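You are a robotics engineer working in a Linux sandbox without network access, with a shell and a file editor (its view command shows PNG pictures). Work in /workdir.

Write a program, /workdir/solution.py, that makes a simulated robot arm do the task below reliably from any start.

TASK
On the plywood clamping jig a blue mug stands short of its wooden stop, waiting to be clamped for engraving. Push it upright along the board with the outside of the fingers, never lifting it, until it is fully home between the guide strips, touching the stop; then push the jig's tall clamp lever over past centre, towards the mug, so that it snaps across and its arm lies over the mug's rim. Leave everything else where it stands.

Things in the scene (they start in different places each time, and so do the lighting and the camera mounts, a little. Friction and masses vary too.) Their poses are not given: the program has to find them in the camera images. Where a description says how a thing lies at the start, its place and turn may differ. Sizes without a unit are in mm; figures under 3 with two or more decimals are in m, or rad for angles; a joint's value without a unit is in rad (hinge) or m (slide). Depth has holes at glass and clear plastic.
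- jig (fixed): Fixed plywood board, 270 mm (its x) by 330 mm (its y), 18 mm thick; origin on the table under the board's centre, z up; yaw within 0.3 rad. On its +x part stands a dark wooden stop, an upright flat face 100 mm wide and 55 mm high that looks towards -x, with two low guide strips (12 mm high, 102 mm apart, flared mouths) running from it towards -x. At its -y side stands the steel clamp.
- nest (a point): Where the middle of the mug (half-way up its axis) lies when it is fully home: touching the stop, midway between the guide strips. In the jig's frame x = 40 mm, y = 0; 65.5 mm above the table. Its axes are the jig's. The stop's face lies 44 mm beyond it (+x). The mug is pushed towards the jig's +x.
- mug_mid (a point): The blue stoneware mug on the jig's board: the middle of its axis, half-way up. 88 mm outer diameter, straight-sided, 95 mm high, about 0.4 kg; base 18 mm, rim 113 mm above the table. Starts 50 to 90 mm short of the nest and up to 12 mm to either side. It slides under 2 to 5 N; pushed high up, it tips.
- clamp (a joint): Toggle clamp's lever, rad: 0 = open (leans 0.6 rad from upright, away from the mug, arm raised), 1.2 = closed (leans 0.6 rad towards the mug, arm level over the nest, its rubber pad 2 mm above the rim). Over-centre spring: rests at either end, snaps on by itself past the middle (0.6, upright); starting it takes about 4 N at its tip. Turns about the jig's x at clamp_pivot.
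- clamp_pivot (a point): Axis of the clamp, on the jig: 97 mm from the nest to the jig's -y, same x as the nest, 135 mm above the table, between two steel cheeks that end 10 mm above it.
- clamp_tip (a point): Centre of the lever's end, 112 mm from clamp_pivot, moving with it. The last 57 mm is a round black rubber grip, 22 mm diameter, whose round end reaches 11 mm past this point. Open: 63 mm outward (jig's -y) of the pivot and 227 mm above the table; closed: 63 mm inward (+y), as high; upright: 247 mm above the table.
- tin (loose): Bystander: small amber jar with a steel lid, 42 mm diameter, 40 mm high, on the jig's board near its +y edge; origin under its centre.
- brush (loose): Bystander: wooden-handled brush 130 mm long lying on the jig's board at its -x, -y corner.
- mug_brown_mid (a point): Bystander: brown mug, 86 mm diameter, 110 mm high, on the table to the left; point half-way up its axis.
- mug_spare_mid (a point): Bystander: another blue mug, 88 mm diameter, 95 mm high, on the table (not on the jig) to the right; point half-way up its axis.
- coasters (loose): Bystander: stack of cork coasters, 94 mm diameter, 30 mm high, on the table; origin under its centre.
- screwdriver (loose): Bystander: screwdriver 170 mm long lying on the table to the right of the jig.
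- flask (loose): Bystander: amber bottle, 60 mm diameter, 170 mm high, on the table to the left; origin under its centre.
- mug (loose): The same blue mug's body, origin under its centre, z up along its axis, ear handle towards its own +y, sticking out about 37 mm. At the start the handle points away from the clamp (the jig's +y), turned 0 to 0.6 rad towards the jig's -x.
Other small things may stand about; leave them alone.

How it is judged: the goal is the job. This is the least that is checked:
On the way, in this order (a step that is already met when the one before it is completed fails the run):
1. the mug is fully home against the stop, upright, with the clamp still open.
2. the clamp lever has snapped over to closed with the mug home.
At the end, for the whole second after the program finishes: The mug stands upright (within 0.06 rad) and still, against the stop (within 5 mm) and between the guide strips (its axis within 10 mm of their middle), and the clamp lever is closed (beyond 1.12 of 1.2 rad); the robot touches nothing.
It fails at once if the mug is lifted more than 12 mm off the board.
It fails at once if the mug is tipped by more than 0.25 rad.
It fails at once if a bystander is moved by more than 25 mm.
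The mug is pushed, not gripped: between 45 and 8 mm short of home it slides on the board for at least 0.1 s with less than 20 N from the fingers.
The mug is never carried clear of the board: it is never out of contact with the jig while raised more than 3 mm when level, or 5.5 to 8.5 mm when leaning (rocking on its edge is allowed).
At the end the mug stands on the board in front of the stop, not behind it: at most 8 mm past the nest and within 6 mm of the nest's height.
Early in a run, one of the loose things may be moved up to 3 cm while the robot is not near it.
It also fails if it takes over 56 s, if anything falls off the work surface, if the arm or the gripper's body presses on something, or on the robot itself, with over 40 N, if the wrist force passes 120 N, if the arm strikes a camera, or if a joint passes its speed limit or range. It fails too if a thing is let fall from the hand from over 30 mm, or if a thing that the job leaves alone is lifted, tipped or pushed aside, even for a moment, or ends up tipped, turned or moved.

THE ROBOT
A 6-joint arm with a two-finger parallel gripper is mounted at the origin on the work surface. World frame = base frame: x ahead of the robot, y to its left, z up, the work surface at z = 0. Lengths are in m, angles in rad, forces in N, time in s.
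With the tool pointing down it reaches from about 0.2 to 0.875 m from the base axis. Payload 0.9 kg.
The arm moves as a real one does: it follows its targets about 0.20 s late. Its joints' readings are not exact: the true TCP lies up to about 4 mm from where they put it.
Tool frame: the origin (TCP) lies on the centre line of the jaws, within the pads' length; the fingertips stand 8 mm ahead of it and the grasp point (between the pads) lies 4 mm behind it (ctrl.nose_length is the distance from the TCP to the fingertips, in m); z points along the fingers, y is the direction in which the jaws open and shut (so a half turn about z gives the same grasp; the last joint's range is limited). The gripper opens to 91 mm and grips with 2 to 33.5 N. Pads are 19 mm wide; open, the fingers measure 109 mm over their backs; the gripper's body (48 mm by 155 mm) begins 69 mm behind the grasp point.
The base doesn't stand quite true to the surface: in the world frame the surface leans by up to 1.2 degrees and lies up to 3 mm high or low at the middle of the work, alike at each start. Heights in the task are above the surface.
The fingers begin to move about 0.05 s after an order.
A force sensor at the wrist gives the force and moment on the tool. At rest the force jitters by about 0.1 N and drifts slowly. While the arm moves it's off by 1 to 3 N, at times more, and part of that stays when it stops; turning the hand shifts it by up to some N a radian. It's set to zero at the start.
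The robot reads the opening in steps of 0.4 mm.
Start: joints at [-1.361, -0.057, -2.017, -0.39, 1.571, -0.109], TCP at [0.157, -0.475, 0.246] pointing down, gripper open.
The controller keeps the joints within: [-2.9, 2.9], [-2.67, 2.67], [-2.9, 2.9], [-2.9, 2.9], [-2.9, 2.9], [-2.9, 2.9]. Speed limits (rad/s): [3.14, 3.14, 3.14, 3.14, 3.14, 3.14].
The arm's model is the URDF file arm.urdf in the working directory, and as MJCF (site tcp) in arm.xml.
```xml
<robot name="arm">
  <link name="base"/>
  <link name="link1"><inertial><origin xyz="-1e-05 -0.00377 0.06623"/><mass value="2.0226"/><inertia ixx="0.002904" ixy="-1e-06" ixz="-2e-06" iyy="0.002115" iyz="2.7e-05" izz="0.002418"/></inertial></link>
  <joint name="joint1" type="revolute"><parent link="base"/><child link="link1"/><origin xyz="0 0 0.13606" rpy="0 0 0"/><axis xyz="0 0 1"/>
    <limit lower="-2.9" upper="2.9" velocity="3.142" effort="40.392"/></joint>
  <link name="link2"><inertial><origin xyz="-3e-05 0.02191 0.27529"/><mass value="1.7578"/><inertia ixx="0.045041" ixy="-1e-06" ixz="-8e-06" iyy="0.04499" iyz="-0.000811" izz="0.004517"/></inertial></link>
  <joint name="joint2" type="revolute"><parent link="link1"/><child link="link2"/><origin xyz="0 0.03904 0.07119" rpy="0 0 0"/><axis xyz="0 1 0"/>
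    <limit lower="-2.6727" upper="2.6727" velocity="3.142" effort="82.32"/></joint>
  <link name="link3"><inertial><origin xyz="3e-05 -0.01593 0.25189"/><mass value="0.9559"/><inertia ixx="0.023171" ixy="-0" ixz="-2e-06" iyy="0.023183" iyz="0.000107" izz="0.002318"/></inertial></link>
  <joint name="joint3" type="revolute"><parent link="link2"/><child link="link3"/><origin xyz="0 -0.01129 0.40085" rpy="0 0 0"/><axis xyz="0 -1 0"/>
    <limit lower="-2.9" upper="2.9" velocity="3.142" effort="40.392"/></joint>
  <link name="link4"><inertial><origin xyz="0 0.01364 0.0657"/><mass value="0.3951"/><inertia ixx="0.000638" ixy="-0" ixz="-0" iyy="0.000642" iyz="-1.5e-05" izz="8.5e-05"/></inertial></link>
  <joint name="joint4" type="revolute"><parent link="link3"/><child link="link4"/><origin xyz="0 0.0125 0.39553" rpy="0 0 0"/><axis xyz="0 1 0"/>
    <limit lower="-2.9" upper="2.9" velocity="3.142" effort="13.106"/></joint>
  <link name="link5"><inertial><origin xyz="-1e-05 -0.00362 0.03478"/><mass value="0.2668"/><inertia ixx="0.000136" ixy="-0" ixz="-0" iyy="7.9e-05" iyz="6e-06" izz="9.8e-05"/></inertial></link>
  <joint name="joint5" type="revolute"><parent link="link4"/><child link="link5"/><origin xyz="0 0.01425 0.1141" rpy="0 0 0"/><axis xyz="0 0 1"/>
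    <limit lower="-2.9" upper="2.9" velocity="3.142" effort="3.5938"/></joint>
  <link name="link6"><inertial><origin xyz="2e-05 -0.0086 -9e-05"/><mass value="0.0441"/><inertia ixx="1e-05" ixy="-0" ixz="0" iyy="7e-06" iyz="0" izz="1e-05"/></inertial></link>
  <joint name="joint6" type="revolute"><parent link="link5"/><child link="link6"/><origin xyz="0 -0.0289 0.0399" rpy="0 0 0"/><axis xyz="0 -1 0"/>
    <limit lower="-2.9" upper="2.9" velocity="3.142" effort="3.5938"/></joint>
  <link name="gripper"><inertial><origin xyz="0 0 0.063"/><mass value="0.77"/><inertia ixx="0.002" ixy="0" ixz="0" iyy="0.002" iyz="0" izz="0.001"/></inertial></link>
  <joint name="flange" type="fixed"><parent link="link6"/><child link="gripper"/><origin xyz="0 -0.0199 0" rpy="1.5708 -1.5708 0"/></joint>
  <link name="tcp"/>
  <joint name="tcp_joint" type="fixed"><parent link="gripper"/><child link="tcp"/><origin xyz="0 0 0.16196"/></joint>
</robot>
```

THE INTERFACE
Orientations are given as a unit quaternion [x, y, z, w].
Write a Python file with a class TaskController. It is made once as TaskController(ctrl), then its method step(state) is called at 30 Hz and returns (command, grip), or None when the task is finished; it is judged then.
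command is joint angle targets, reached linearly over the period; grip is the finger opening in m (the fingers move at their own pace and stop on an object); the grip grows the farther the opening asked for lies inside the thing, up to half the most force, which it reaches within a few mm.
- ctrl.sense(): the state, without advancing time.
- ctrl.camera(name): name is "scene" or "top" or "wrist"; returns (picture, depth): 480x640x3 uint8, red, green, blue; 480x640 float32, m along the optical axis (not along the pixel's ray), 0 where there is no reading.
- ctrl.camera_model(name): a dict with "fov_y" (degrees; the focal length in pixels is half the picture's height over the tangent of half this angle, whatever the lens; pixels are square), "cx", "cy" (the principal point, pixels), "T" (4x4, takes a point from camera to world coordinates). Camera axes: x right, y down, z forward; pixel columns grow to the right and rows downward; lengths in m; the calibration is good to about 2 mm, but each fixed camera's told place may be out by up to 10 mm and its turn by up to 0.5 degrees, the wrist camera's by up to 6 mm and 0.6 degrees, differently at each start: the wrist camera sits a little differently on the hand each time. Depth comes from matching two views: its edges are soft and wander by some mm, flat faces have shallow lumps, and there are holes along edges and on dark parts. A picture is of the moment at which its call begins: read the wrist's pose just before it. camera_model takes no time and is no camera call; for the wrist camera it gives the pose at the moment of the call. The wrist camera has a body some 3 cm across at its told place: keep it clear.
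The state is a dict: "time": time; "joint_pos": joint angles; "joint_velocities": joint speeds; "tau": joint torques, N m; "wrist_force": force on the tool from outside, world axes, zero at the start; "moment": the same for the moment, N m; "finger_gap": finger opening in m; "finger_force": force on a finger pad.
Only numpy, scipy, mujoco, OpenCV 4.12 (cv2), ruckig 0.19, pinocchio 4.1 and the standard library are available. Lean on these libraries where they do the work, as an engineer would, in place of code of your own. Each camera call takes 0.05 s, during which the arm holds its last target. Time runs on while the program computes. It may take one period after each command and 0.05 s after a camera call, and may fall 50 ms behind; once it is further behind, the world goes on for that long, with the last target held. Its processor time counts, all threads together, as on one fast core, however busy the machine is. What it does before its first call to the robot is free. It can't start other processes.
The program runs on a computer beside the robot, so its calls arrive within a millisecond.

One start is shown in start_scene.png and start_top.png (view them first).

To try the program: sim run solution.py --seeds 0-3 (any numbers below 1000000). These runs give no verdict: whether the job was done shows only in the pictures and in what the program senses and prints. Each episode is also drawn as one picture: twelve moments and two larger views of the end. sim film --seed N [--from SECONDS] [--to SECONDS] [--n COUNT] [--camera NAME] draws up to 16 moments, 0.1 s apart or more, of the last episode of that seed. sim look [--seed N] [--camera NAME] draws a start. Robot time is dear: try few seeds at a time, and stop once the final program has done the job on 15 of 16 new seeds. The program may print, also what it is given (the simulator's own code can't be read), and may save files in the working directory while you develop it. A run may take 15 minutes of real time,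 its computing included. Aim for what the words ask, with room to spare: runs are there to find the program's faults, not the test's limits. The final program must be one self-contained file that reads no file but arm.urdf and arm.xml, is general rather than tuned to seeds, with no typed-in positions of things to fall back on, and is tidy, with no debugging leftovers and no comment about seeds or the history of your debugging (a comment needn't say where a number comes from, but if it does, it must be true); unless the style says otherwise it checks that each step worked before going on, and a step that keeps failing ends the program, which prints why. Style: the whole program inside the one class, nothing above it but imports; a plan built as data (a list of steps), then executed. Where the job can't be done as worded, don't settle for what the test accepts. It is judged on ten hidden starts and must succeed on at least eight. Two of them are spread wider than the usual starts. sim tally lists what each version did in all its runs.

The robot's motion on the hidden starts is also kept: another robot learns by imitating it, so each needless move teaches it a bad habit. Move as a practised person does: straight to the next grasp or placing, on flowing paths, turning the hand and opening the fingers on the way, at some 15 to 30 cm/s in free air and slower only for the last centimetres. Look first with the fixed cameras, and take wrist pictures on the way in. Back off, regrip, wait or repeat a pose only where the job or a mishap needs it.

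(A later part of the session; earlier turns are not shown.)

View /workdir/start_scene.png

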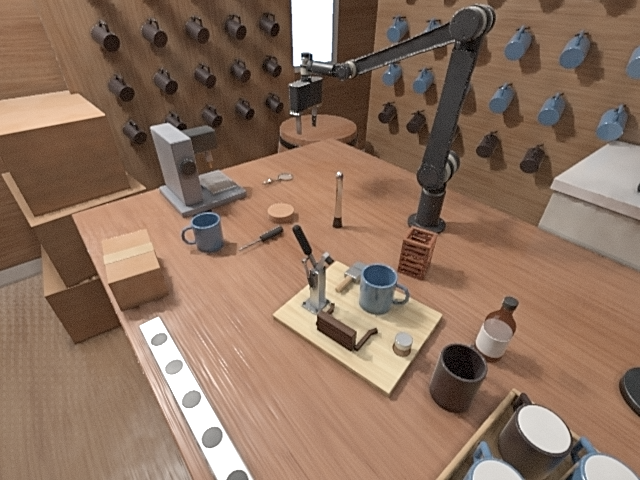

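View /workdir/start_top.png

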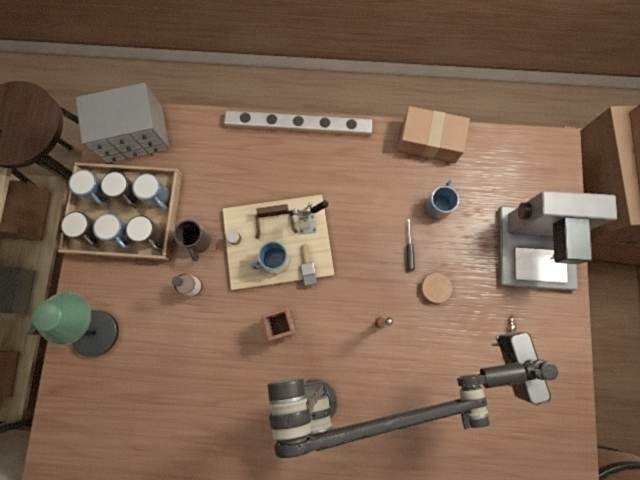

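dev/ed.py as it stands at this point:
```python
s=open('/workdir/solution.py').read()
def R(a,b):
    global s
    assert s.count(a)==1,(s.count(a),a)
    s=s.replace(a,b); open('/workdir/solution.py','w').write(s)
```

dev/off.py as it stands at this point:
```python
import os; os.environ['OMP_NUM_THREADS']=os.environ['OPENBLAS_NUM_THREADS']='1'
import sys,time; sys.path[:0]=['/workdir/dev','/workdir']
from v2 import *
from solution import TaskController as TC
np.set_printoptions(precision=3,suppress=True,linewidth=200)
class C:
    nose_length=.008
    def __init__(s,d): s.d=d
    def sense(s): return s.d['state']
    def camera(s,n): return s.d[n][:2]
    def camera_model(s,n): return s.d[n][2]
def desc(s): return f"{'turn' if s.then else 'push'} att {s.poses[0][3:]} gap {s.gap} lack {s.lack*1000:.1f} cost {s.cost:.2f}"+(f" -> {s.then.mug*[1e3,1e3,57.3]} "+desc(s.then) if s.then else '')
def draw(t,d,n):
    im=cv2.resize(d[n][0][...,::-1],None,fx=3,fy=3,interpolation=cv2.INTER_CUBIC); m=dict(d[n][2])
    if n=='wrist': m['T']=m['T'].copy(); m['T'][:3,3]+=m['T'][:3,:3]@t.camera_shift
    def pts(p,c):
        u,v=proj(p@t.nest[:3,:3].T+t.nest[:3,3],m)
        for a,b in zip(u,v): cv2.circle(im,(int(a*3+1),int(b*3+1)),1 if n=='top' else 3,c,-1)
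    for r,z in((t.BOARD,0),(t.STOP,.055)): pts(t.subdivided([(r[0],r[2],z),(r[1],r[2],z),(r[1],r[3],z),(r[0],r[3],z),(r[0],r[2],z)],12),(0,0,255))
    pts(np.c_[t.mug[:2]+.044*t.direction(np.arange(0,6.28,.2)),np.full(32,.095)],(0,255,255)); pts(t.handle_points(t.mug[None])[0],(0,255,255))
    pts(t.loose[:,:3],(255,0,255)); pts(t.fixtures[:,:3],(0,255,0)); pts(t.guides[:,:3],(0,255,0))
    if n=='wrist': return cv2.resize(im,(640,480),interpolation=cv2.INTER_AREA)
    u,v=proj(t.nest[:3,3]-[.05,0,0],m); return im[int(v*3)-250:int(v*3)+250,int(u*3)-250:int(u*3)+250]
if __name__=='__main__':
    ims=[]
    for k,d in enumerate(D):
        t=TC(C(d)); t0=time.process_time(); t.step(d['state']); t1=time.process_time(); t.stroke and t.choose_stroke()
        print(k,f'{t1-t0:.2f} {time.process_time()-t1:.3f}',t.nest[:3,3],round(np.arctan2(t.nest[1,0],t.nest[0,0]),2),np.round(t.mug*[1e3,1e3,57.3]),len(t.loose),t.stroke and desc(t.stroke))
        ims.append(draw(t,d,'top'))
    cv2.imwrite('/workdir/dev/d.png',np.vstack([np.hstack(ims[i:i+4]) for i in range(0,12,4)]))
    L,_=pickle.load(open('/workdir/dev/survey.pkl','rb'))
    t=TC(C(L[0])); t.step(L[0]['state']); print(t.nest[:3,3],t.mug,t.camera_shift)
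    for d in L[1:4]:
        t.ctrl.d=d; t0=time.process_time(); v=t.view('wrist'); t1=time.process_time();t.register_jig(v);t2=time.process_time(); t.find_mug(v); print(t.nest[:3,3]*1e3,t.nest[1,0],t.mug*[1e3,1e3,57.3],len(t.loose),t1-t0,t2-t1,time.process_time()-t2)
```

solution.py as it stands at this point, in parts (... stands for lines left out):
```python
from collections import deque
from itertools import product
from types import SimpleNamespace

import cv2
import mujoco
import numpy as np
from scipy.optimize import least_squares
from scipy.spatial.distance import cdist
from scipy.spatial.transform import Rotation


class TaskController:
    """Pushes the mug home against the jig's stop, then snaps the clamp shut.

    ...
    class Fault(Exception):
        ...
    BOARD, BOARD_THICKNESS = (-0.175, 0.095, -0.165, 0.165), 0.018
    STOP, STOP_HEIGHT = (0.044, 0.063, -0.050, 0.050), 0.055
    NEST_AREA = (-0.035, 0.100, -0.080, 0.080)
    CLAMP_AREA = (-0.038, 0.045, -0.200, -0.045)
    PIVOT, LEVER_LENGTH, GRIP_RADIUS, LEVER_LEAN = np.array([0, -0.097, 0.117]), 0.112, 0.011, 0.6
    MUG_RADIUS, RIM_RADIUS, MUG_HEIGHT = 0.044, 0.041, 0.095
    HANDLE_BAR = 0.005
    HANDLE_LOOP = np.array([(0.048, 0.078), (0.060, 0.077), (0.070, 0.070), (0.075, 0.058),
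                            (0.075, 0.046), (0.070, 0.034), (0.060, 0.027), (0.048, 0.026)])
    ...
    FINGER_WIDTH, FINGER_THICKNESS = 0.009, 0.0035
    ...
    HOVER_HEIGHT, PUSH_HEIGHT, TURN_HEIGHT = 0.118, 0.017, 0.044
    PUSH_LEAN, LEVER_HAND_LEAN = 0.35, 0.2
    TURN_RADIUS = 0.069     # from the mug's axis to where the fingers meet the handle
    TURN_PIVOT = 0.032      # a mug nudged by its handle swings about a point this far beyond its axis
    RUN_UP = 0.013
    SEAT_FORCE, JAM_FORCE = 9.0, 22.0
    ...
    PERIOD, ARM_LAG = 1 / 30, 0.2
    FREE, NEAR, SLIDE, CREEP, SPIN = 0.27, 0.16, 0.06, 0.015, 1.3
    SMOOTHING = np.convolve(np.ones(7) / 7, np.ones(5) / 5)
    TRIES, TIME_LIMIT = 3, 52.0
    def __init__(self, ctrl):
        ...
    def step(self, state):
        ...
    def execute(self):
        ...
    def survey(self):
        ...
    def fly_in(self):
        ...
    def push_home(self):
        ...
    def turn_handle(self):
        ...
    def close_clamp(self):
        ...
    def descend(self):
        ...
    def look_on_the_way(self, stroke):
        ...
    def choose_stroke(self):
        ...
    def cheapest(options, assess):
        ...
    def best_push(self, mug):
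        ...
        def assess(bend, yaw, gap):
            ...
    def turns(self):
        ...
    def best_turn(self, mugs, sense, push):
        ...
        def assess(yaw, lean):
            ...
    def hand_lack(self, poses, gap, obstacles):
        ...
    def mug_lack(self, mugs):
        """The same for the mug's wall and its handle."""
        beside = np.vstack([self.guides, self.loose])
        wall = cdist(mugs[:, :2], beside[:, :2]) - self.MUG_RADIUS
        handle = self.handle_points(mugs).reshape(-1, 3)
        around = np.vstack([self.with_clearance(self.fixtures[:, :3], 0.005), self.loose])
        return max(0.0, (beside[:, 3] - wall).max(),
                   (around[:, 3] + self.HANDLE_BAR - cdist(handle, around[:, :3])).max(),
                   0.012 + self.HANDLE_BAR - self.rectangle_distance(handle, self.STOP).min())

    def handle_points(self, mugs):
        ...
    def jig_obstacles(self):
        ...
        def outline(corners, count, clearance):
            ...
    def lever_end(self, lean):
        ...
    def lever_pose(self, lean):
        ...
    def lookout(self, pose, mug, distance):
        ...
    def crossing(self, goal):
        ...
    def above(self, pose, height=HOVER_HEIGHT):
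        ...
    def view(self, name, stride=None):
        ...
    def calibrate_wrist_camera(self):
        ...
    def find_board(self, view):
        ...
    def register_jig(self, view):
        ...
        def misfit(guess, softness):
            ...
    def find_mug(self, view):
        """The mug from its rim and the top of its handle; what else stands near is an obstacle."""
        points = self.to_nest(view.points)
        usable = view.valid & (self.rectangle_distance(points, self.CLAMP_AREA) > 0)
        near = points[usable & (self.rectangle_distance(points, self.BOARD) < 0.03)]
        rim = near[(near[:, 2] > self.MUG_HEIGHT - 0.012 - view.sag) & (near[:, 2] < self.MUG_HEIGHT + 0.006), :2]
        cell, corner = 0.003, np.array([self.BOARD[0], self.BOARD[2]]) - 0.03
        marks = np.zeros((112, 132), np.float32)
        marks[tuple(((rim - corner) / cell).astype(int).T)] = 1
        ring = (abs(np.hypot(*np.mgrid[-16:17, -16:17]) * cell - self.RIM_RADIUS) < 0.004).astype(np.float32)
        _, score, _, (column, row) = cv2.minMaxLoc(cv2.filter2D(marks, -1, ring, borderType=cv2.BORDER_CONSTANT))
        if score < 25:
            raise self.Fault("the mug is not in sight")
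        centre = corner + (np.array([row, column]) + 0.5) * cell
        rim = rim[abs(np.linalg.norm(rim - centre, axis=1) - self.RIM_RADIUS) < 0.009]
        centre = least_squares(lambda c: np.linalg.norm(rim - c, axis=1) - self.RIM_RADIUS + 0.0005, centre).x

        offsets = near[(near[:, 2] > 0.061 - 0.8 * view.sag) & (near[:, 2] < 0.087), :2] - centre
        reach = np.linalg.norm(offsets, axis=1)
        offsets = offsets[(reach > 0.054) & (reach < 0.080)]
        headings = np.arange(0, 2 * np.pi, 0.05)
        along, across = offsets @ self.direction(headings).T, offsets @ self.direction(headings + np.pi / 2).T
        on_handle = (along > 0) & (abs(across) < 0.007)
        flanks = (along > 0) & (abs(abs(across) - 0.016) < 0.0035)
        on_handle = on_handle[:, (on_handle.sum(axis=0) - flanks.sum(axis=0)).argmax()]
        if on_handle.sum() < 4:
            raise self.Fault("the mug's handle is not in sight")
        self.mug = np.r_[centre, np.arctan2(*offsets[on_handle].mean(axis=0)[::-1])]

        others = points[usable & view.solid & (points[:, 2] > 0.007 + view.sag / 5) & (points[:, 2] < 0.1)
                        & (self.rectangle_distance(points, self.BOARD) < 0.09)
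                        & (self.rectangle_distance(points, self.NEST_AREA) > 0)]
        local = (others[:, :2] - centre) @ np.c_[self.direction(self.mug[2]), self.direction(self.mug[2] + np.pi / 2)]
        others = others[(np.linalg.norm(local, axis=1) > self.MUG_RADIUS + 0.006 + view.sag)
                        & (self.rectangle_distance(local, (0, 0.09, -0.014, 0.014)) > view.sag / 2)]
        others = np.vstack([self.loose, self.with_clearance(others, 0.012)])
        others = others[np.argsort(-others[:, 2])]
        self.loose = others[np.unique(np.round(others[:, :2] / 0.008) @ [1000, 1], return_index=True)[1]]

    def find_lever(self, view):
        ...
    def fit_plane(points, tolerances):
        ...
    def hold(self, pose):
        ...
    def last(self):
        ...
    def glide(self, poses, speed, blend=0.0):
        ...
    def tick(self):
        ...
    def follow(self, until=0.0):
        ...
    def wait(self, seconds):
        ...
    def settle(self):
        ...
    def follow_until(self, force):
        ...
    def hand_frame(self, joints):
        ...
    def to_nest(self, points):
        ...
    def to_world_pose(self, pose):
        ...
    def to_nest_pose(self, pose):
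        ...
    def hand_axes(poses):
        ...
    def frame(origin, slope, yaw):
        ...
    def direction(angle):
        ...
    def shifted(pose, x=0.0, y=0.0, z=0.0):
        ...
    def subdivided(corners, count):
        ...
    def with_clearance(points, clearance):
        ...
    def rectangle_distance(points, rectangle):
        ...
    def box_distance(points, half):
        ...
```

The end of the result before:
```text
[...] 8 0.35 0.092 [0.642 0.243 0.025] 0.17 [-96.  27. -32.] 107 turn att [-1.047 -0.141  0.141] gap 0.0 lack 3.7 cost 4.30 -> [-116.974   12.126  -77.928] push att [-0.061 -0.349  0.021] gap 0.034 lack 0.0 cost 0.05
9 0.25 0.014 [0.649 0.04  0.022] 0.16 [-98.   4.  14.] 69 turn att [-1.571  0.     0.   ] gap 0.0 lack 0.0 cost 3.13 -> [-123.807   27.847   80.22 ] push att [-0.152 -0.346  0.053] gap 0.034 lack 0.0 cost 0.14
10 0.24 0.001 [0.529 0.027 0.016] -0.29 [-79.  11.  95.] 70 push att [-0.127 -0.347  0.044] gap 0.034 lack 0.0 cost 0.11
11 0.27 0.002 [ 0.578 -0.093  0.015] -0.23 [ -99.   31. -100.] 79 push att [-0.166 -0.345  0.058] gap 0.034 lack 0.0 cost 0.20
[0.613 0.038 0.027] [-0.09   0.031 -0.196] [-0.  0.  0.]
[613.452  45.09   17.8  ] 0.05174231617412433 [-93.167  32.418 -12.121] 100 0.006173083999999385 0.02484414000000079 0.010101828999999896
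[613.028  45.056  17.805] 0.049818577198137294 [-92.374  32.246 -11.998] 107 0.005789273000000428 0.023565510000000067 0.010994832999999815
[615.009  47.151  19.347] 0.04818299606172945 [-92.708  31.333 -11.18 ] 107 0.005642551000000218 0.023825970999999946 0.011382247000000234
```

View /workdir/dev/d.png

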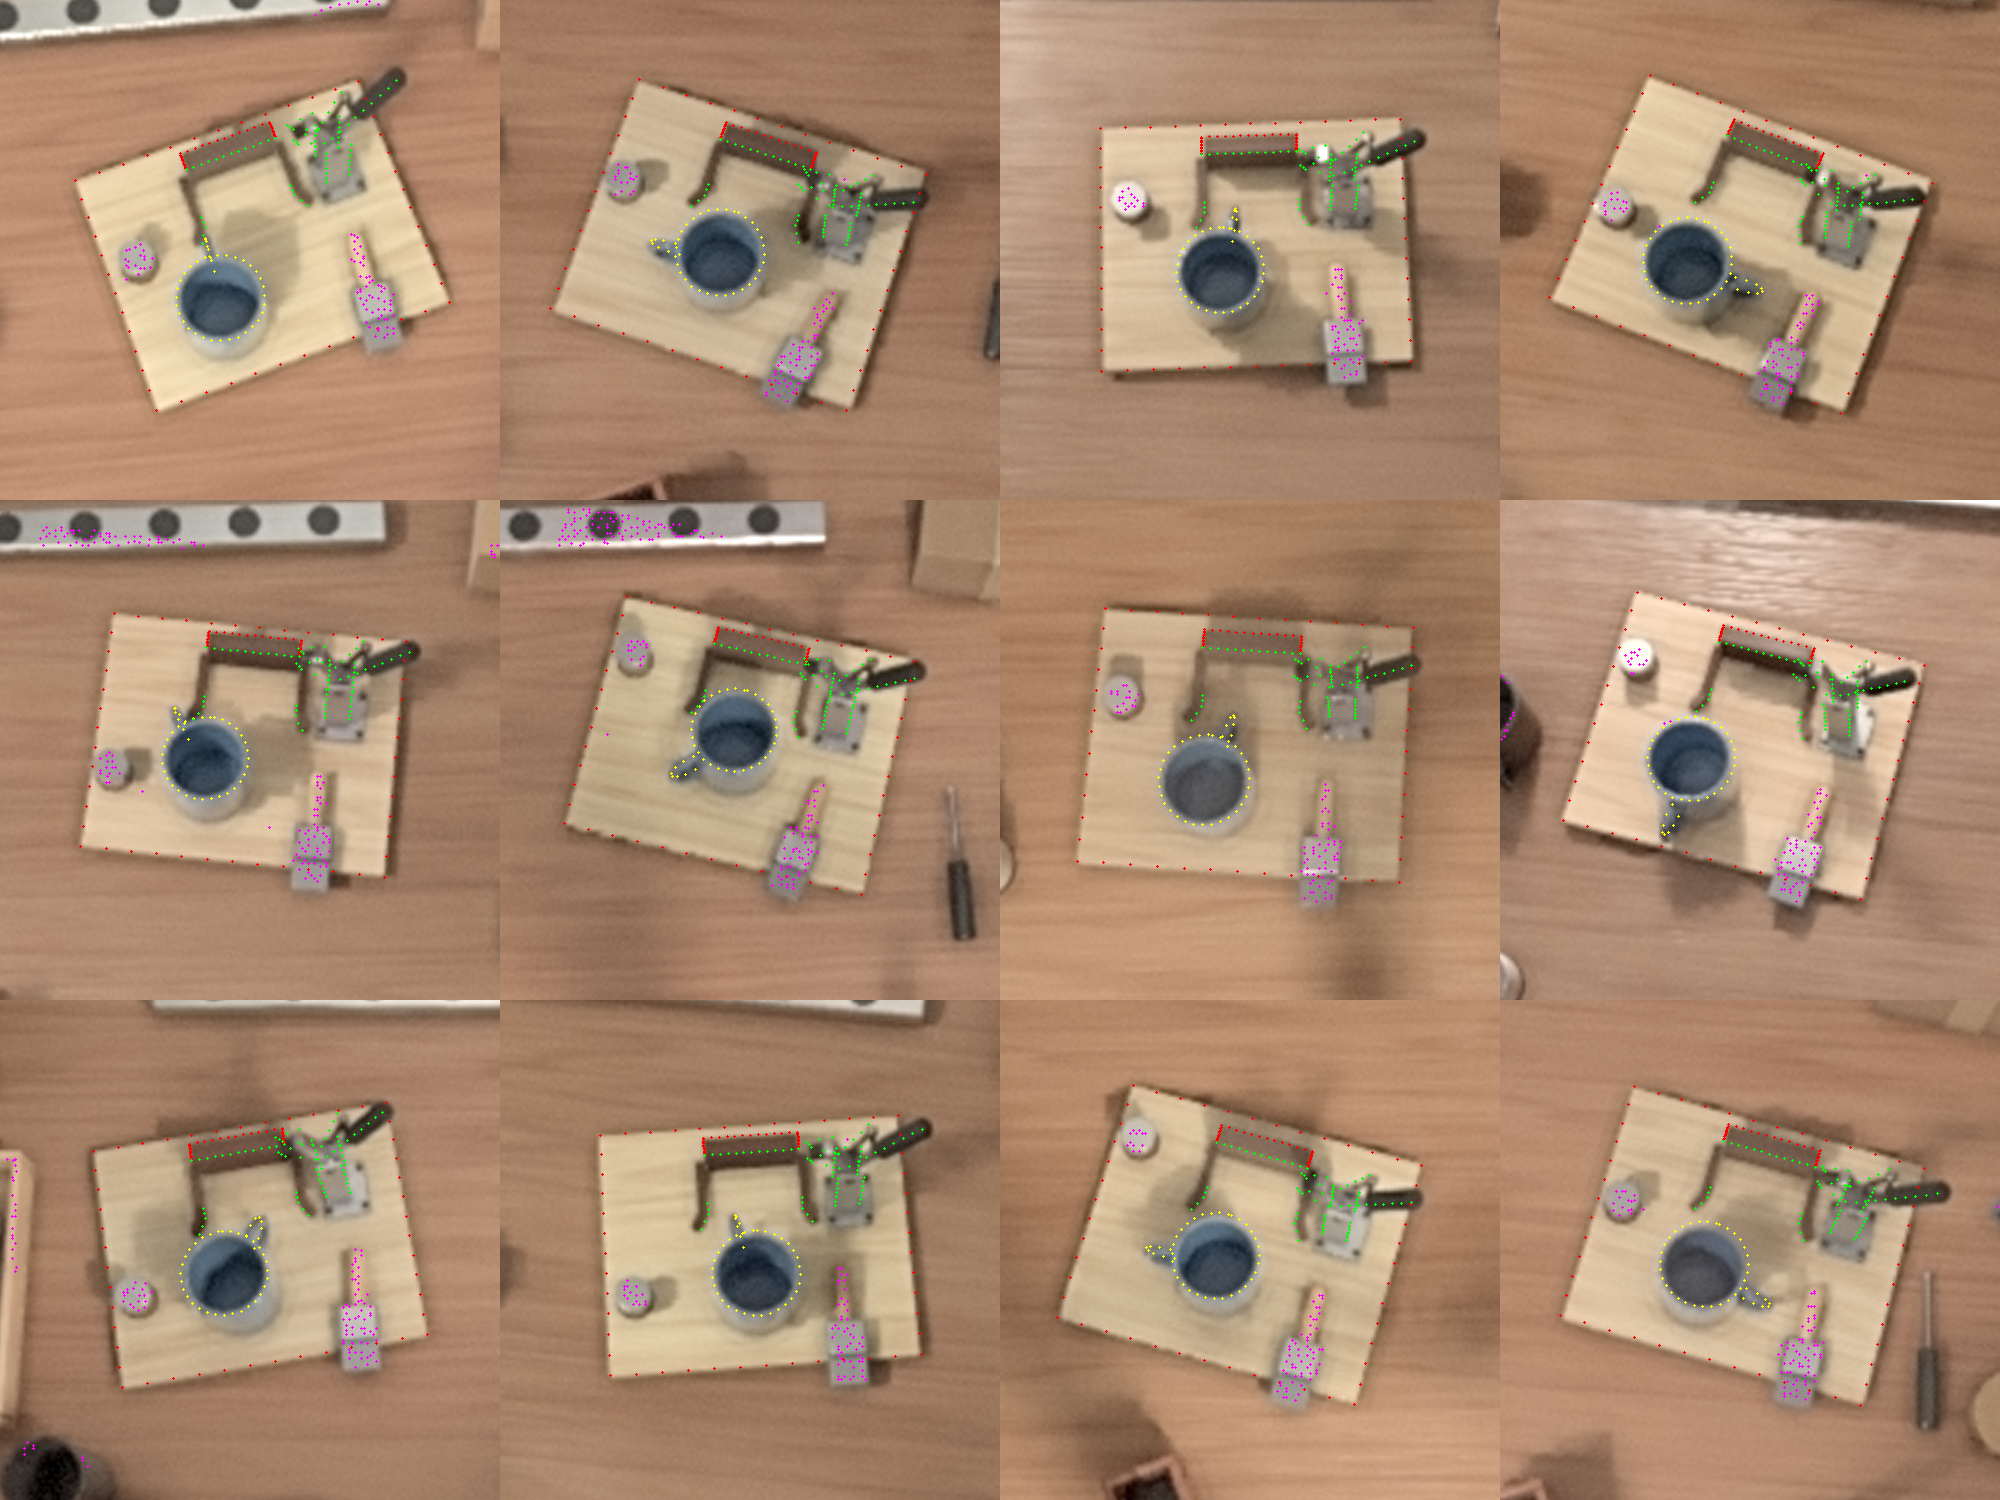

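```bash
cd /workdir; python3 - <<'E'
import sys; sys.path.insert(0,'dev')
from ed import R
R('''        around = np.vstack([self.with_clearance(self.fixtures[:, :3], 0.005), self.loose])
        return max(0.0, (beside[:, 3] - wall).max(),
                   (around[:, 3] + self.HANDLE_BAR - cdist(handle, around[:, :3])).max(),
                   0.012 + self.HANDLE_BAR - self.rectangle_distance(handle, self.STOP).min())
''','''        over_loose = np.hypot(cdist(handle[:, :2], self.loose[:, :2]), np.maximum(handle[:, 2:] - self.loose[:, 2], 0))
        return max(0.0, (beside[:, 3] - wall).max(),
                   self.rectangle_distance(mugs, self.BOARD).max() + 0.03,
                   self.HANDLE_BAR + (self.loose[:, 3] - over_loose).max(initial=-1),
                   self.HANDLE_BAR + 0.005 - cdist(handle, self.fixtures[:, :3]).min(),
                   self.HANDLE_BAR + 0.012 - self.rectangle_distance(handle, self.STOP).min())
''')
R('''        others = np.vstack([self.loose, self.with_clearance(others, 0.012)])
''','''        others = others[cKDTree(others).query(others, k=[6])[0][:, 0] < 0.004 + view.sag / 4]
        others = np.vstack([self.loose, self.with_clearance(others, 0.012 + view.sag / 5)])
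''')
R("from scipy.spatial.distance","from scipy.spatial import cKDTree\nfrom scipy.spatial.distance")
E
cat > dev/tail.py <<'E'

import pickle, time
np.set_printoptions(precision=3,suppress=True,linewidth=200)
_Base=TaskController
def _desc(s): return f"{'turn' if s.then else 'push'} att {s.poses[0][3:]} gap {s.gap} lack {s.lack*1000:.1f} cost {s.cost:.2f}"+(f" -> {np.round(s.then.mug*[1e3,1e3,57.3])}" if s.then else '')
class _Ctrl:
    def __init__(s,c): s.c=c; s.nose_length=c.nose_length; s.pics=[]; s.sense=c.sense; s.camera_model=c.camera_model
    def camera(s,n):
        m=s.c.camera_model(n); st=s.c.sense(); r=s.c.camera(n); s.pics.append({'name':n,'state':st,n:(r[0],r[1],m)}); return r
class TaskController(_Base):
    def __init__(s,c): super().__init__(_Ctrl(c)); s.tr=[]
    def find_mug(s,v):
        super().find_mug(v); print(f"{s.state['time']:.2f} mug",np.round(s.mug*[1e3,1e3,57.3],1),'nest',s.nest[:3,3],len(s.loose))
        s.ctrl.pics[-1]['est']=(s.nest.copy(),s.mug.copy(),s.loose.copy(),s.camera_shift)
    def find_lever(s,v):
        r=super().find_lever(v); print('lever',r); return r
    def choose_stroke(s):
        t=time.process_time(); r=super().choose_stroke(); print('   ',_desc(r),f'{time.process_time()-t:.3f}s'); return r
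    def step(s,st):
        r=super().step(st)
        if r is not None: s.tr.append((st,r[0].copy(),r[1]))
        else:
            f=f'/workdir/dev/r_{s.nest[0,3]*1000:.0f}_{s.nest[1,3]*1000:.0f}_{int(time.time())%100000}.pkl'; print(f)
            pickle.dump((s.tr,s.ctrl.pics,s.nest),open(f,'wb'))
        return r
E
cat > dev/run.sh <<'E'
cd /workdir; cat solution.py dev/tail.py > dev/logged.py; sim run dev/logged.py --seeds $1
E
cat > dev/rep.py <<'E'
from off import *
def rep(f):
    tr,pics,nest=pickle.load(open(f,'rb')); t=TC(C(None)); t.nest=nest
    T=np.array([x[0]['time'] for x in tr]); P=np.array([t.to_nest(t.hand_frame(x[0]['joint_pos'])[0]) for x in tr]); Cm=np.array([t.to_nest(t.hand_frame(x[1])[0]) for x in tr])
    F=np.array([x[0]['wrist_force']@nest[:3,:3] for x in tr]); V=np.r_[0,np.linalg.norm(np.diff(P,axis=0),axis=1)/np.diff(T)]
    return t,tr,pics,T,P,Cm,F,V
def chart(T,Y,lo,hi,step,H=200,W=1920):
    im=np.full((H,W,3),255,'u1'); sx=W/16
    for g in np.arange(lo,hi,step): v=int((hi-g)/(hi-lo)*H); cv2.line(im,(0,v),(W,v),(220,220,220)); cv2.putText(im,f'{g:g}',(0,v),0,.35,(0,0,0))
    for g in range(16): cv2.line(im,(int(g*sx),0),(int(g*sx),H),(220,220,220)); cv2.putText(im,str(g),(int(g*sx),10),0,.35,(0,0,0))
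    for y,c in zip(np.atleast_2d(Y.T),((0,0,255),(0,160,0),(255,0,0))): cv2.polylines(im,[np.c_[T*sx,(hi-y)/(hi-lo)*H].astype('i4')],False,c,1,cv2.LINE_AA)
    return im
if __name__=='__main__':
    out=[]
    for f in sys.argv[1:]:
        t,tr,pics,T,P,Cm,F,V=rep(f); ims=[]
        for p in pics[2:]:
            if 'est' in p: t.nest,t.mug,t.loose,t.camera_shift=p['est']; ims.append(draw(t,p,'wrist'))
            else: ims.append(p[p['name']][0][...,::-1])
        ims=[cv2.resize(i,(480,360),interpolation=cv2.INTER_AREA) for i in ims[:4]]+[np.zeros((360,480,3),'u1')]*(4-len(ims[:4]))
        out+=[np.hstack(ims),chart(T,P*1e3,-250,300,50),chart(T,V*100,0,40,10,120),chart(T,F,-20,12,4)]
    cv2.imwrite('/workdir/dev/d.png',np.vstack(out))
E
python3 dev/off.py | cut -c1-220; sh dev/run.sh 3; python3 dev/rep.py $(ls -t dev/r_*|head -1)
```

View /workdir/dev/d.png

```text
0 0.31 0.028 [0.652 0.06  0.015] 0.27 [-109.   64.   -6.] 85 turn att [-1.571 -0.141 -0.141] gap 0.0 lack 0.6 cost 3.46 -> [-134.29    35.657  -77.928] push att [-0.163 -0.345  0.057] gap 0.034 lack 0.0 cost 0.15
1 0.25 0.002 [0.561 0.016 0.026] -0.32 [-78.   4.  93.] 77 push att [-0.051 -0.35   0.018] gap 0.034 lack 0.0 cost 0.04
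2 0.44 0.157 [0.614 0.038 0.027] 0.05 [-91.  31. -12.] 64 turn att [-0.524 -0.141  0.141] gap 0.0 lack 1.1 cost 4.02 -> [-116.544   68.681   80.22 ] push att [-0.35  -0.329  0.12 ] gap 0.044 lack 0.0 cost 0.50
3 0.26 0.002 [0.617 0.081 0.03 ] -0.27 [-104.   28.  -83.] 74 push att [-0.144 -0.346  0.05 ] gap 0.034 lack 0.0 cost 0.17
4 0.53 0.253 [0.684 0.024 0.018] -0.14 [-90.  33.  35.] 125 turn att [ 0.524 -0.141  0.141] gap 0.0 lack 10.7 cost 18.62 -> [-129.651   43.471  114.6  ] push att [-0.181 -0.344  0.063] gap 0.034 lack 0.0 cost 0.22
5 0.27 0.004 [ 0.678 -0.038  0.01 ] -0.27 [-56.   3. 132.] 147 push att [ 0.048 -0.35  -0.017] gap 0.034 lack 0.0 cost 0.14
6 0.36 0.107 [0.496 0.098 0.02 ] -0.07 [-97.  31. -14.] 71 turn att [-1.571  0.     0.   ] gap 0.0 lack 0.0 cost 3.96 -> [-123.09    70.184   80.22 ] push att [-0.336 -0.33   0.116] gap 0.044 lack 0.0 cost 0.46
7 0.28 0.002 [0.624 0.138 0.013] -0.17 [-96.  33. 170.] 70 push att [-0.195 -0.343  0.068] gap 0.034 lack 0.0 cost 0.25
8 0.38 0.107 [0.642 0.243 0.025] 0.17 [-96.  27. -32.] 84 turn att [-1.047 -0.141  0.141] gap 0.0 lack 3.7 cost 4.30 -> [-116.974   12.126  -77.928] push att [-0.061 -0.349  0.021] gap 0.034 lack 0.0 cost 0.05
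9 0.31 0.032 [0.649 0.04  0.022] 0.16 [-98.   4.  14.] 64 turn att [-1.571  0.     0.   ] gap 0.0 lack 1.0 cost 3.82 -> [-142.562   25.41   114.6  ] push att [-0.116 -0.348  0.041] gap 0.034 lack 0.0 cost 0.10
10 0.28 0.002 [0.529 0.027 0.016] -0.29 [-79.  11.  95.] 68 push att [-0.127 -0.347  0.044] gap 0.034 lack 0.0 cost 0.11
11 0.28 0.002 [ 0.578 -0.093  0.015] -0.23 [ -99.   31. -100.] 75 push att [-0.166 -0.345  0.058] gap 0.034 lack 0.0 cost 0.20
[0.613 0.038 0.027] [-0.09   0.031 -0.196] [-0.  0.  0.]
[613.452  45.09   17.8  ] 0.05174231617412433 [-93.167  32.418 -12.121] 98 0.006194352000000514 0.02505415200000005 0.012433931999999537
[613.028  45.056  17.805] 0.049818577198137294 [-92.374  32.246 -11.998] 106 0.00574644599999985 0.022967600999999505 0.01540849300000069
[615.009  47.151  19.347] 0.04818299606172945 [-92.708  31.333 -11.18 ] 106 0.005506924000000524 0.02161653699999988 0.009929523999999468
seed 3: ran (21.57 s, 0.19 s of it while the program computed)
  peaks (forces smoothed over 0.04 s; joint_speed as a share of its limit): {'wrist_N': 7.62, 'joint_speed': 0.23}
  printed:
    0.00 mug [-90.2  30.6 -11.4] nest [0.614 0.038 0.027] 69
        turn att [-0.524 -0.141  0.141] gap 0.0 lack 1.1 cost 4.00 -> [-116.   68.   80.] 0.100s
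    3.26 mug [-92.6  32.5 -12. ] nest [0.614 0.045 0.018] 105
        turn att [-0.524 -0.141  0.141] gap 0.0 lack 1.1 cost 3.60 -> [-118.   71.   80.] 0.090s
    7.51 mug [-97.7  68.8 116.2] nest [0.614 0.045 0.018] 107
        push att [-0.216 -0.342  0.075] gap 0.044 lack 1.7 cost 2.69 0.009s
    12.69 mug [ -0.5   0.1 112.8] nest [0.614 0.045 0.018] 107
    push the mug home: the mug is at [-1.  0.] mm from the nest and the stop was not felt
        push att [ 0.   -0.35 -0.  ] gap 0.034 lack 0.0 cost 0.04 0.001s
    16.18 mug [ -0.7  -0.4 112.9] nest [0.614 0.045 0.018] 107
    push the mug home: the mug is at [-1. -0.] mm from the nest and the stop was not felt
        push att [ 0.   -0.35 -0.  ] gap 0.034 lack 0.0 cost 0.04 0.000s
    19.62 mug [ -0.7  -0.3 113.1] nest [0.614 0.045 0.018] 107
    push the mug home: the mug is at [-1. -0.] mm from the nest and the stop was not felt
    stopped: could not push the mug home
    /workdir/dev/r_614_45_14914.pkl
seed 3 drawn, picture: /workdir/pics/film_14_3.png
1 run
```

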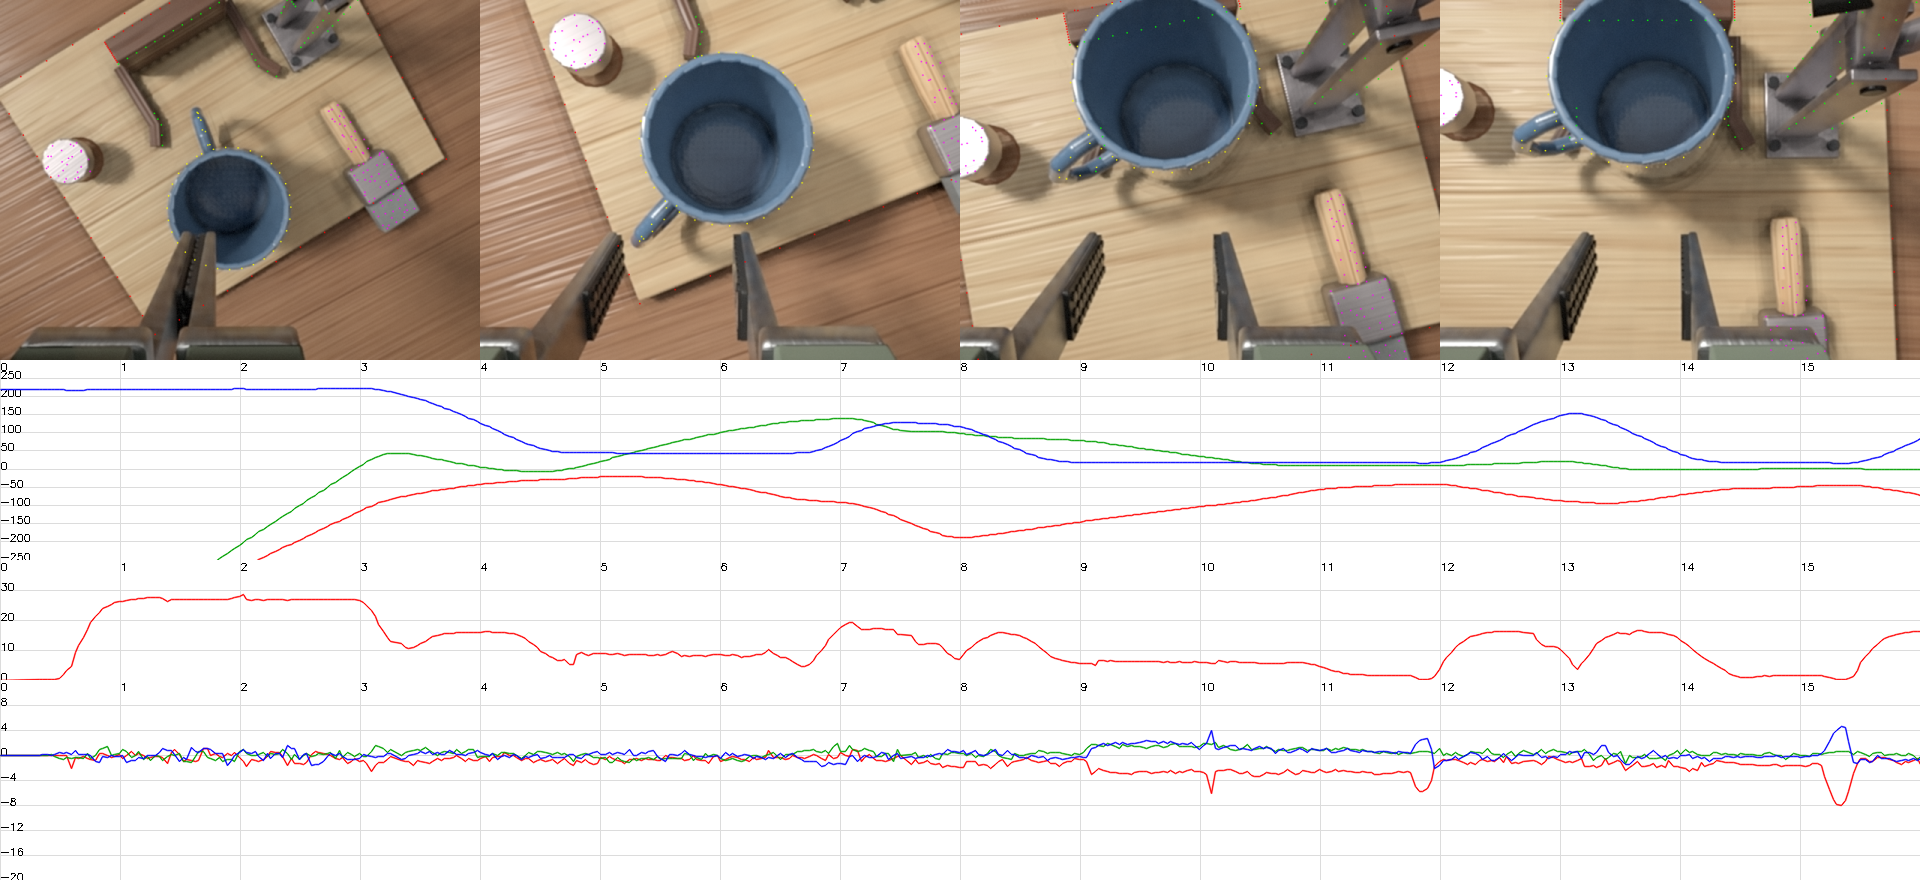

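```bash
cd /workdir; sim film --seed 3 --from 4.5 --to 7.5 --n 16 --camera wrist; sim film --seed 3 --from 9 --to 12 --n 16 --camera scene; python3 - <<'E'
import sys,glob; sys.path.insert(0,'dev')
from rep import *
t,tr,pics,T,P,Cm,F,V=rep(glob.glob('dev/r_*')[0])
for i in range(len(T)):
    if 6.2<T[i]<7.3 and i%2 or 11.5<T[i]<12.1 or 15<T[i]<15.5: print(f'{T[i]:.2f}',np.round(P[i]*1e3,1),np.round(Cm[i]*1e3,1),np.round(F[i],1),tr[i][0]['finger_gap'],tr[i][0]['finger_force'])
E
```

```text
picture: /workdir/pics/part_0_3.png
picture: /workdir/pics/part_1_3.png
6.24 [-56.6 113.7  44. ] [-71.9 125.7  44. ] [-1.  -0.3 -0. ] 0.000374 0.2615976892411709
6.31 [-60.8 117.2  44.1] [-76.8 128.4  44. ] [-0.7 -0.  -0.3] 0.000374 0.26395236840471625
6.38 [-65.3 120.9  44.1] [-81.5 130.7  44. ] [-0.4 -0.1 -0.8] 0.000374 0.27062668232247233
6.44 [-70.1 125.   44. ] [-85.  132.4  44. ] [-0.4  0.4 -0.5] 0.000374 0.1192384259775281
6.51 [-74.7 127.5  44.1] [-86.6 133.5  44.8] [-0.5 -0.7  0.3] 0.000374 0.28407042945218564
6.58 [-78.9 129.7  44.1] [-86.9 134.2  47.8] [-0.5  0.1  0.1] 0.000374 0.1929818233475089
6.64 [-82.3 131.5  44.3] [-86.9 135.1  54.5] [-0.4  0.5 -0.4] 0.000374 0.18085168674588203
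6.71 [-84.4 133.   45.7] [-87.6 136.5  64.8] [-0.6  0.8 -1.1] 0.00374 0.19435352180153131
6.78 [-86.  134.6  48.9] [-89.3 138.1  77.3] [ 0.1  0.9 -1. ] 0.011968 0.18535908311605453
6.84 [-87.8 136.2  54.4] [-91.7 139.3  90.4] [-0.6  0.5 -1.9] 0.021318 0.10853603482246399
6.91 [-89.4 137.4  62.5] [-95.2 138.6 102.5] [ 0.1  0.3 -1.2] 0.031416 0.20046252524480224
6.97 [-91.2 139.   72.7] [-100.4  135.   112.6] [-0.5  1.8 -1.4] 0.040018 0.22728877710446405
7.04 [-92.8 139.7  84.6] [-107.1  128.3  120. ] [-0.   0.5 -1.5] 0.04301 0.3973813306089491
7.11 [-94.9 138.6  97.1] [-115.   119.5  124.9] [ 0.8  0.9 -0.1] 0.043758 0.0
7.17 [-99.5 135.9 107.3] [-123.5  110.8  127.8] [-1.1  0.7 -0.4] 0.043758 0.0
7.24 [-105.4  130.6  115.3] [-132.6  104.5  129.2] [ 0.1  0.7 -0.4] 0.044132 0.0
11.53 [-45.1   9.6  16.9] [-41.5  10.1  17. ] [-2.9  0.5  0.6] 0.044132 0.6611358806496526
11.56 [-44.6   9.6  16.9] [-41.   10.1  17. ] [-2.9  0.4  0.5] 0.044132 0.6644723562970967
11.59 [-44.1   9.6  16.8] [-40.5  10.1  17. ] [-2.9  0.3  0.4] 0.044132 0.6747450156376461
11.62 [-43.6   9.6  16.9] [-40.1  10.1  17. ] [-2.7  0.3  0.3] 0.044132 0.6744892093691135
11.66 [-43.1   9.6  16.9] [-39.8  10.1  17. ] [-2.7  0.1  0.6] 0.044132 0.6836830454406595
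11.69 [-42.6   9.6  16.8] [-39.7  10.1  17. ] [-2.7  0.3  0.4] 0.044132 0.6802815356314795
11.72 [-42.1   9.7  16.9] [-39.9  10.1  17.1] [-2.7  0.3  0.4] 0.044132 0.6721924914756983
11.76 [-41.6   9.7  16.9] [-40.5  10.1  17.6] [-2.7  0.2  0.2] 0.044132 0.7389627925445079
11.79 [-41.4   9.7  16.8] [-41.4  10.2  18.4] [-5.1  0.4  1.7] 0.044132 1.6468521980050355
11.82 [-41.3   9.7  16.7] [-42.7  10.3  19.9] [-5.9  0.5  2.3] 0.044132 2.049808071124062
11.86 [-41.3   9.7  16.7] [-44.2  10.5  22. ] [-5.9  0.5  2.4] 0.044132 2.0832535595764057
11.89 [-41.4   9.7  16.7] [-45.9  10.7  24.9] [-5.3  0.6  2.6] 0.044132 1.8801065080151602
11.93 [-41.4   9.7  16.8] [-47.8  11.   28.5] [-4.1  0.4  0.9] 0.044132 1.3875716451525477
11.96 [-41.6   9.8  17.1] [-49.7  11.3  32.7] [-1.9  0.2 -2.1] 0.044132 0.5685230286690057
11.99 [-42.    9.9  18.3] [-51.6  11.7  37.3] [-1.1  1.1 -1.7] 0.044132 0.1484051869869063
12.03 [-42.4   9.6  20.2] [-53.5  12.1  42.2] [-0.8 -0.1 -0.9] 0.044132 3.521872820044791e-05
12.06 [-43.3   9.2  22.6] [-55.4  12.5  47.3] [-1.   0.3 -0.8] 0.044132 0.0
12.09 [-44.6   8.9  25.4] [-57.3  12.9  52.3] [-0.7 -0.2 -0.8] 0.044132 0.0
15.01 [-48.5   1.   17.1] [-45.1   0.   17. ] [-1.7 -0.2 -0.4] 0.034034 0.0
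15.04 [-48.    1.   17.1] [-44.6  -0.   17. ] [-1.8 -0.  -0.3] 0.034034 0.0
15.07 [-47.5   0.9  17.1] [-44.1   0.   17. ] [-1.6 -0.3 -0.2] 0.034034 0.0
15.11 [-47.    0.9  17.1] [-43.7   0.   17. ] [-1.4  0.2 -0.1] 0.034034 0.0
15.14 [-46.5   0.8  17. ] [-43.4  -0.   17. ] [-1.4  0.2 -0.1] 0.034034 0.0016638782290101517
15.18 [-46.    0.8  17. ] [-43.3  -0.   17. ] [-1.7  0.1  0.2] 0.034034 0.18313946391572244
15.21 [-45.7   0.8  16.9] [-43.5  -0.   17.1] [-3.5  0.3  0.7] 0.034034 0.7652091001784811
15.24 [-45.5   0.8  16.8] [-44.1  -0.   17.6] [-5.4  0.4  2.2] 0.034034 1.5726600636600097
15.28 [-45.4   0.8  16.7] [-45.   -0.   18.4] [-7.1  0.4  3.4] 0.034034 2.3024169773225367
15.31 [-45.4   0.8  16.7] [-46.3  -0.   19.9] [-7.9  0.6  4. ] 0.034034 2.7171666850335896
15.34 [-45.4   0.8  16.6] [-47.8  -0.   22. ] [-8.1  0.6  4.6] 0.034034 2.784644624134671
15.38 [-45.4   0.8  16.6] [-49.6  -0.   24.9] [-7.2  0.6  4.4] 0.034034 2.558903712688334
15.41 [-45.5   0.8  16.7] [-51.5  -0.   28.5] [-5.8  0.5  2.2] 0.034034 1.9454607588249928
15.44 [-45.7   0.8  17. ] [-53.4  -0.   32.7] [-2.9  0.1 -1.2] 0.034034 0.7585534118525006
15.47 [-46.    0.8  18. ] [-55.4  -0.   37.3] [-1.4  0.5 -1.4] 0.034034 0.1333641180099221
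```

View /workdir/pics/part_0_3.png

View /workdir/pics/part_1_3.png

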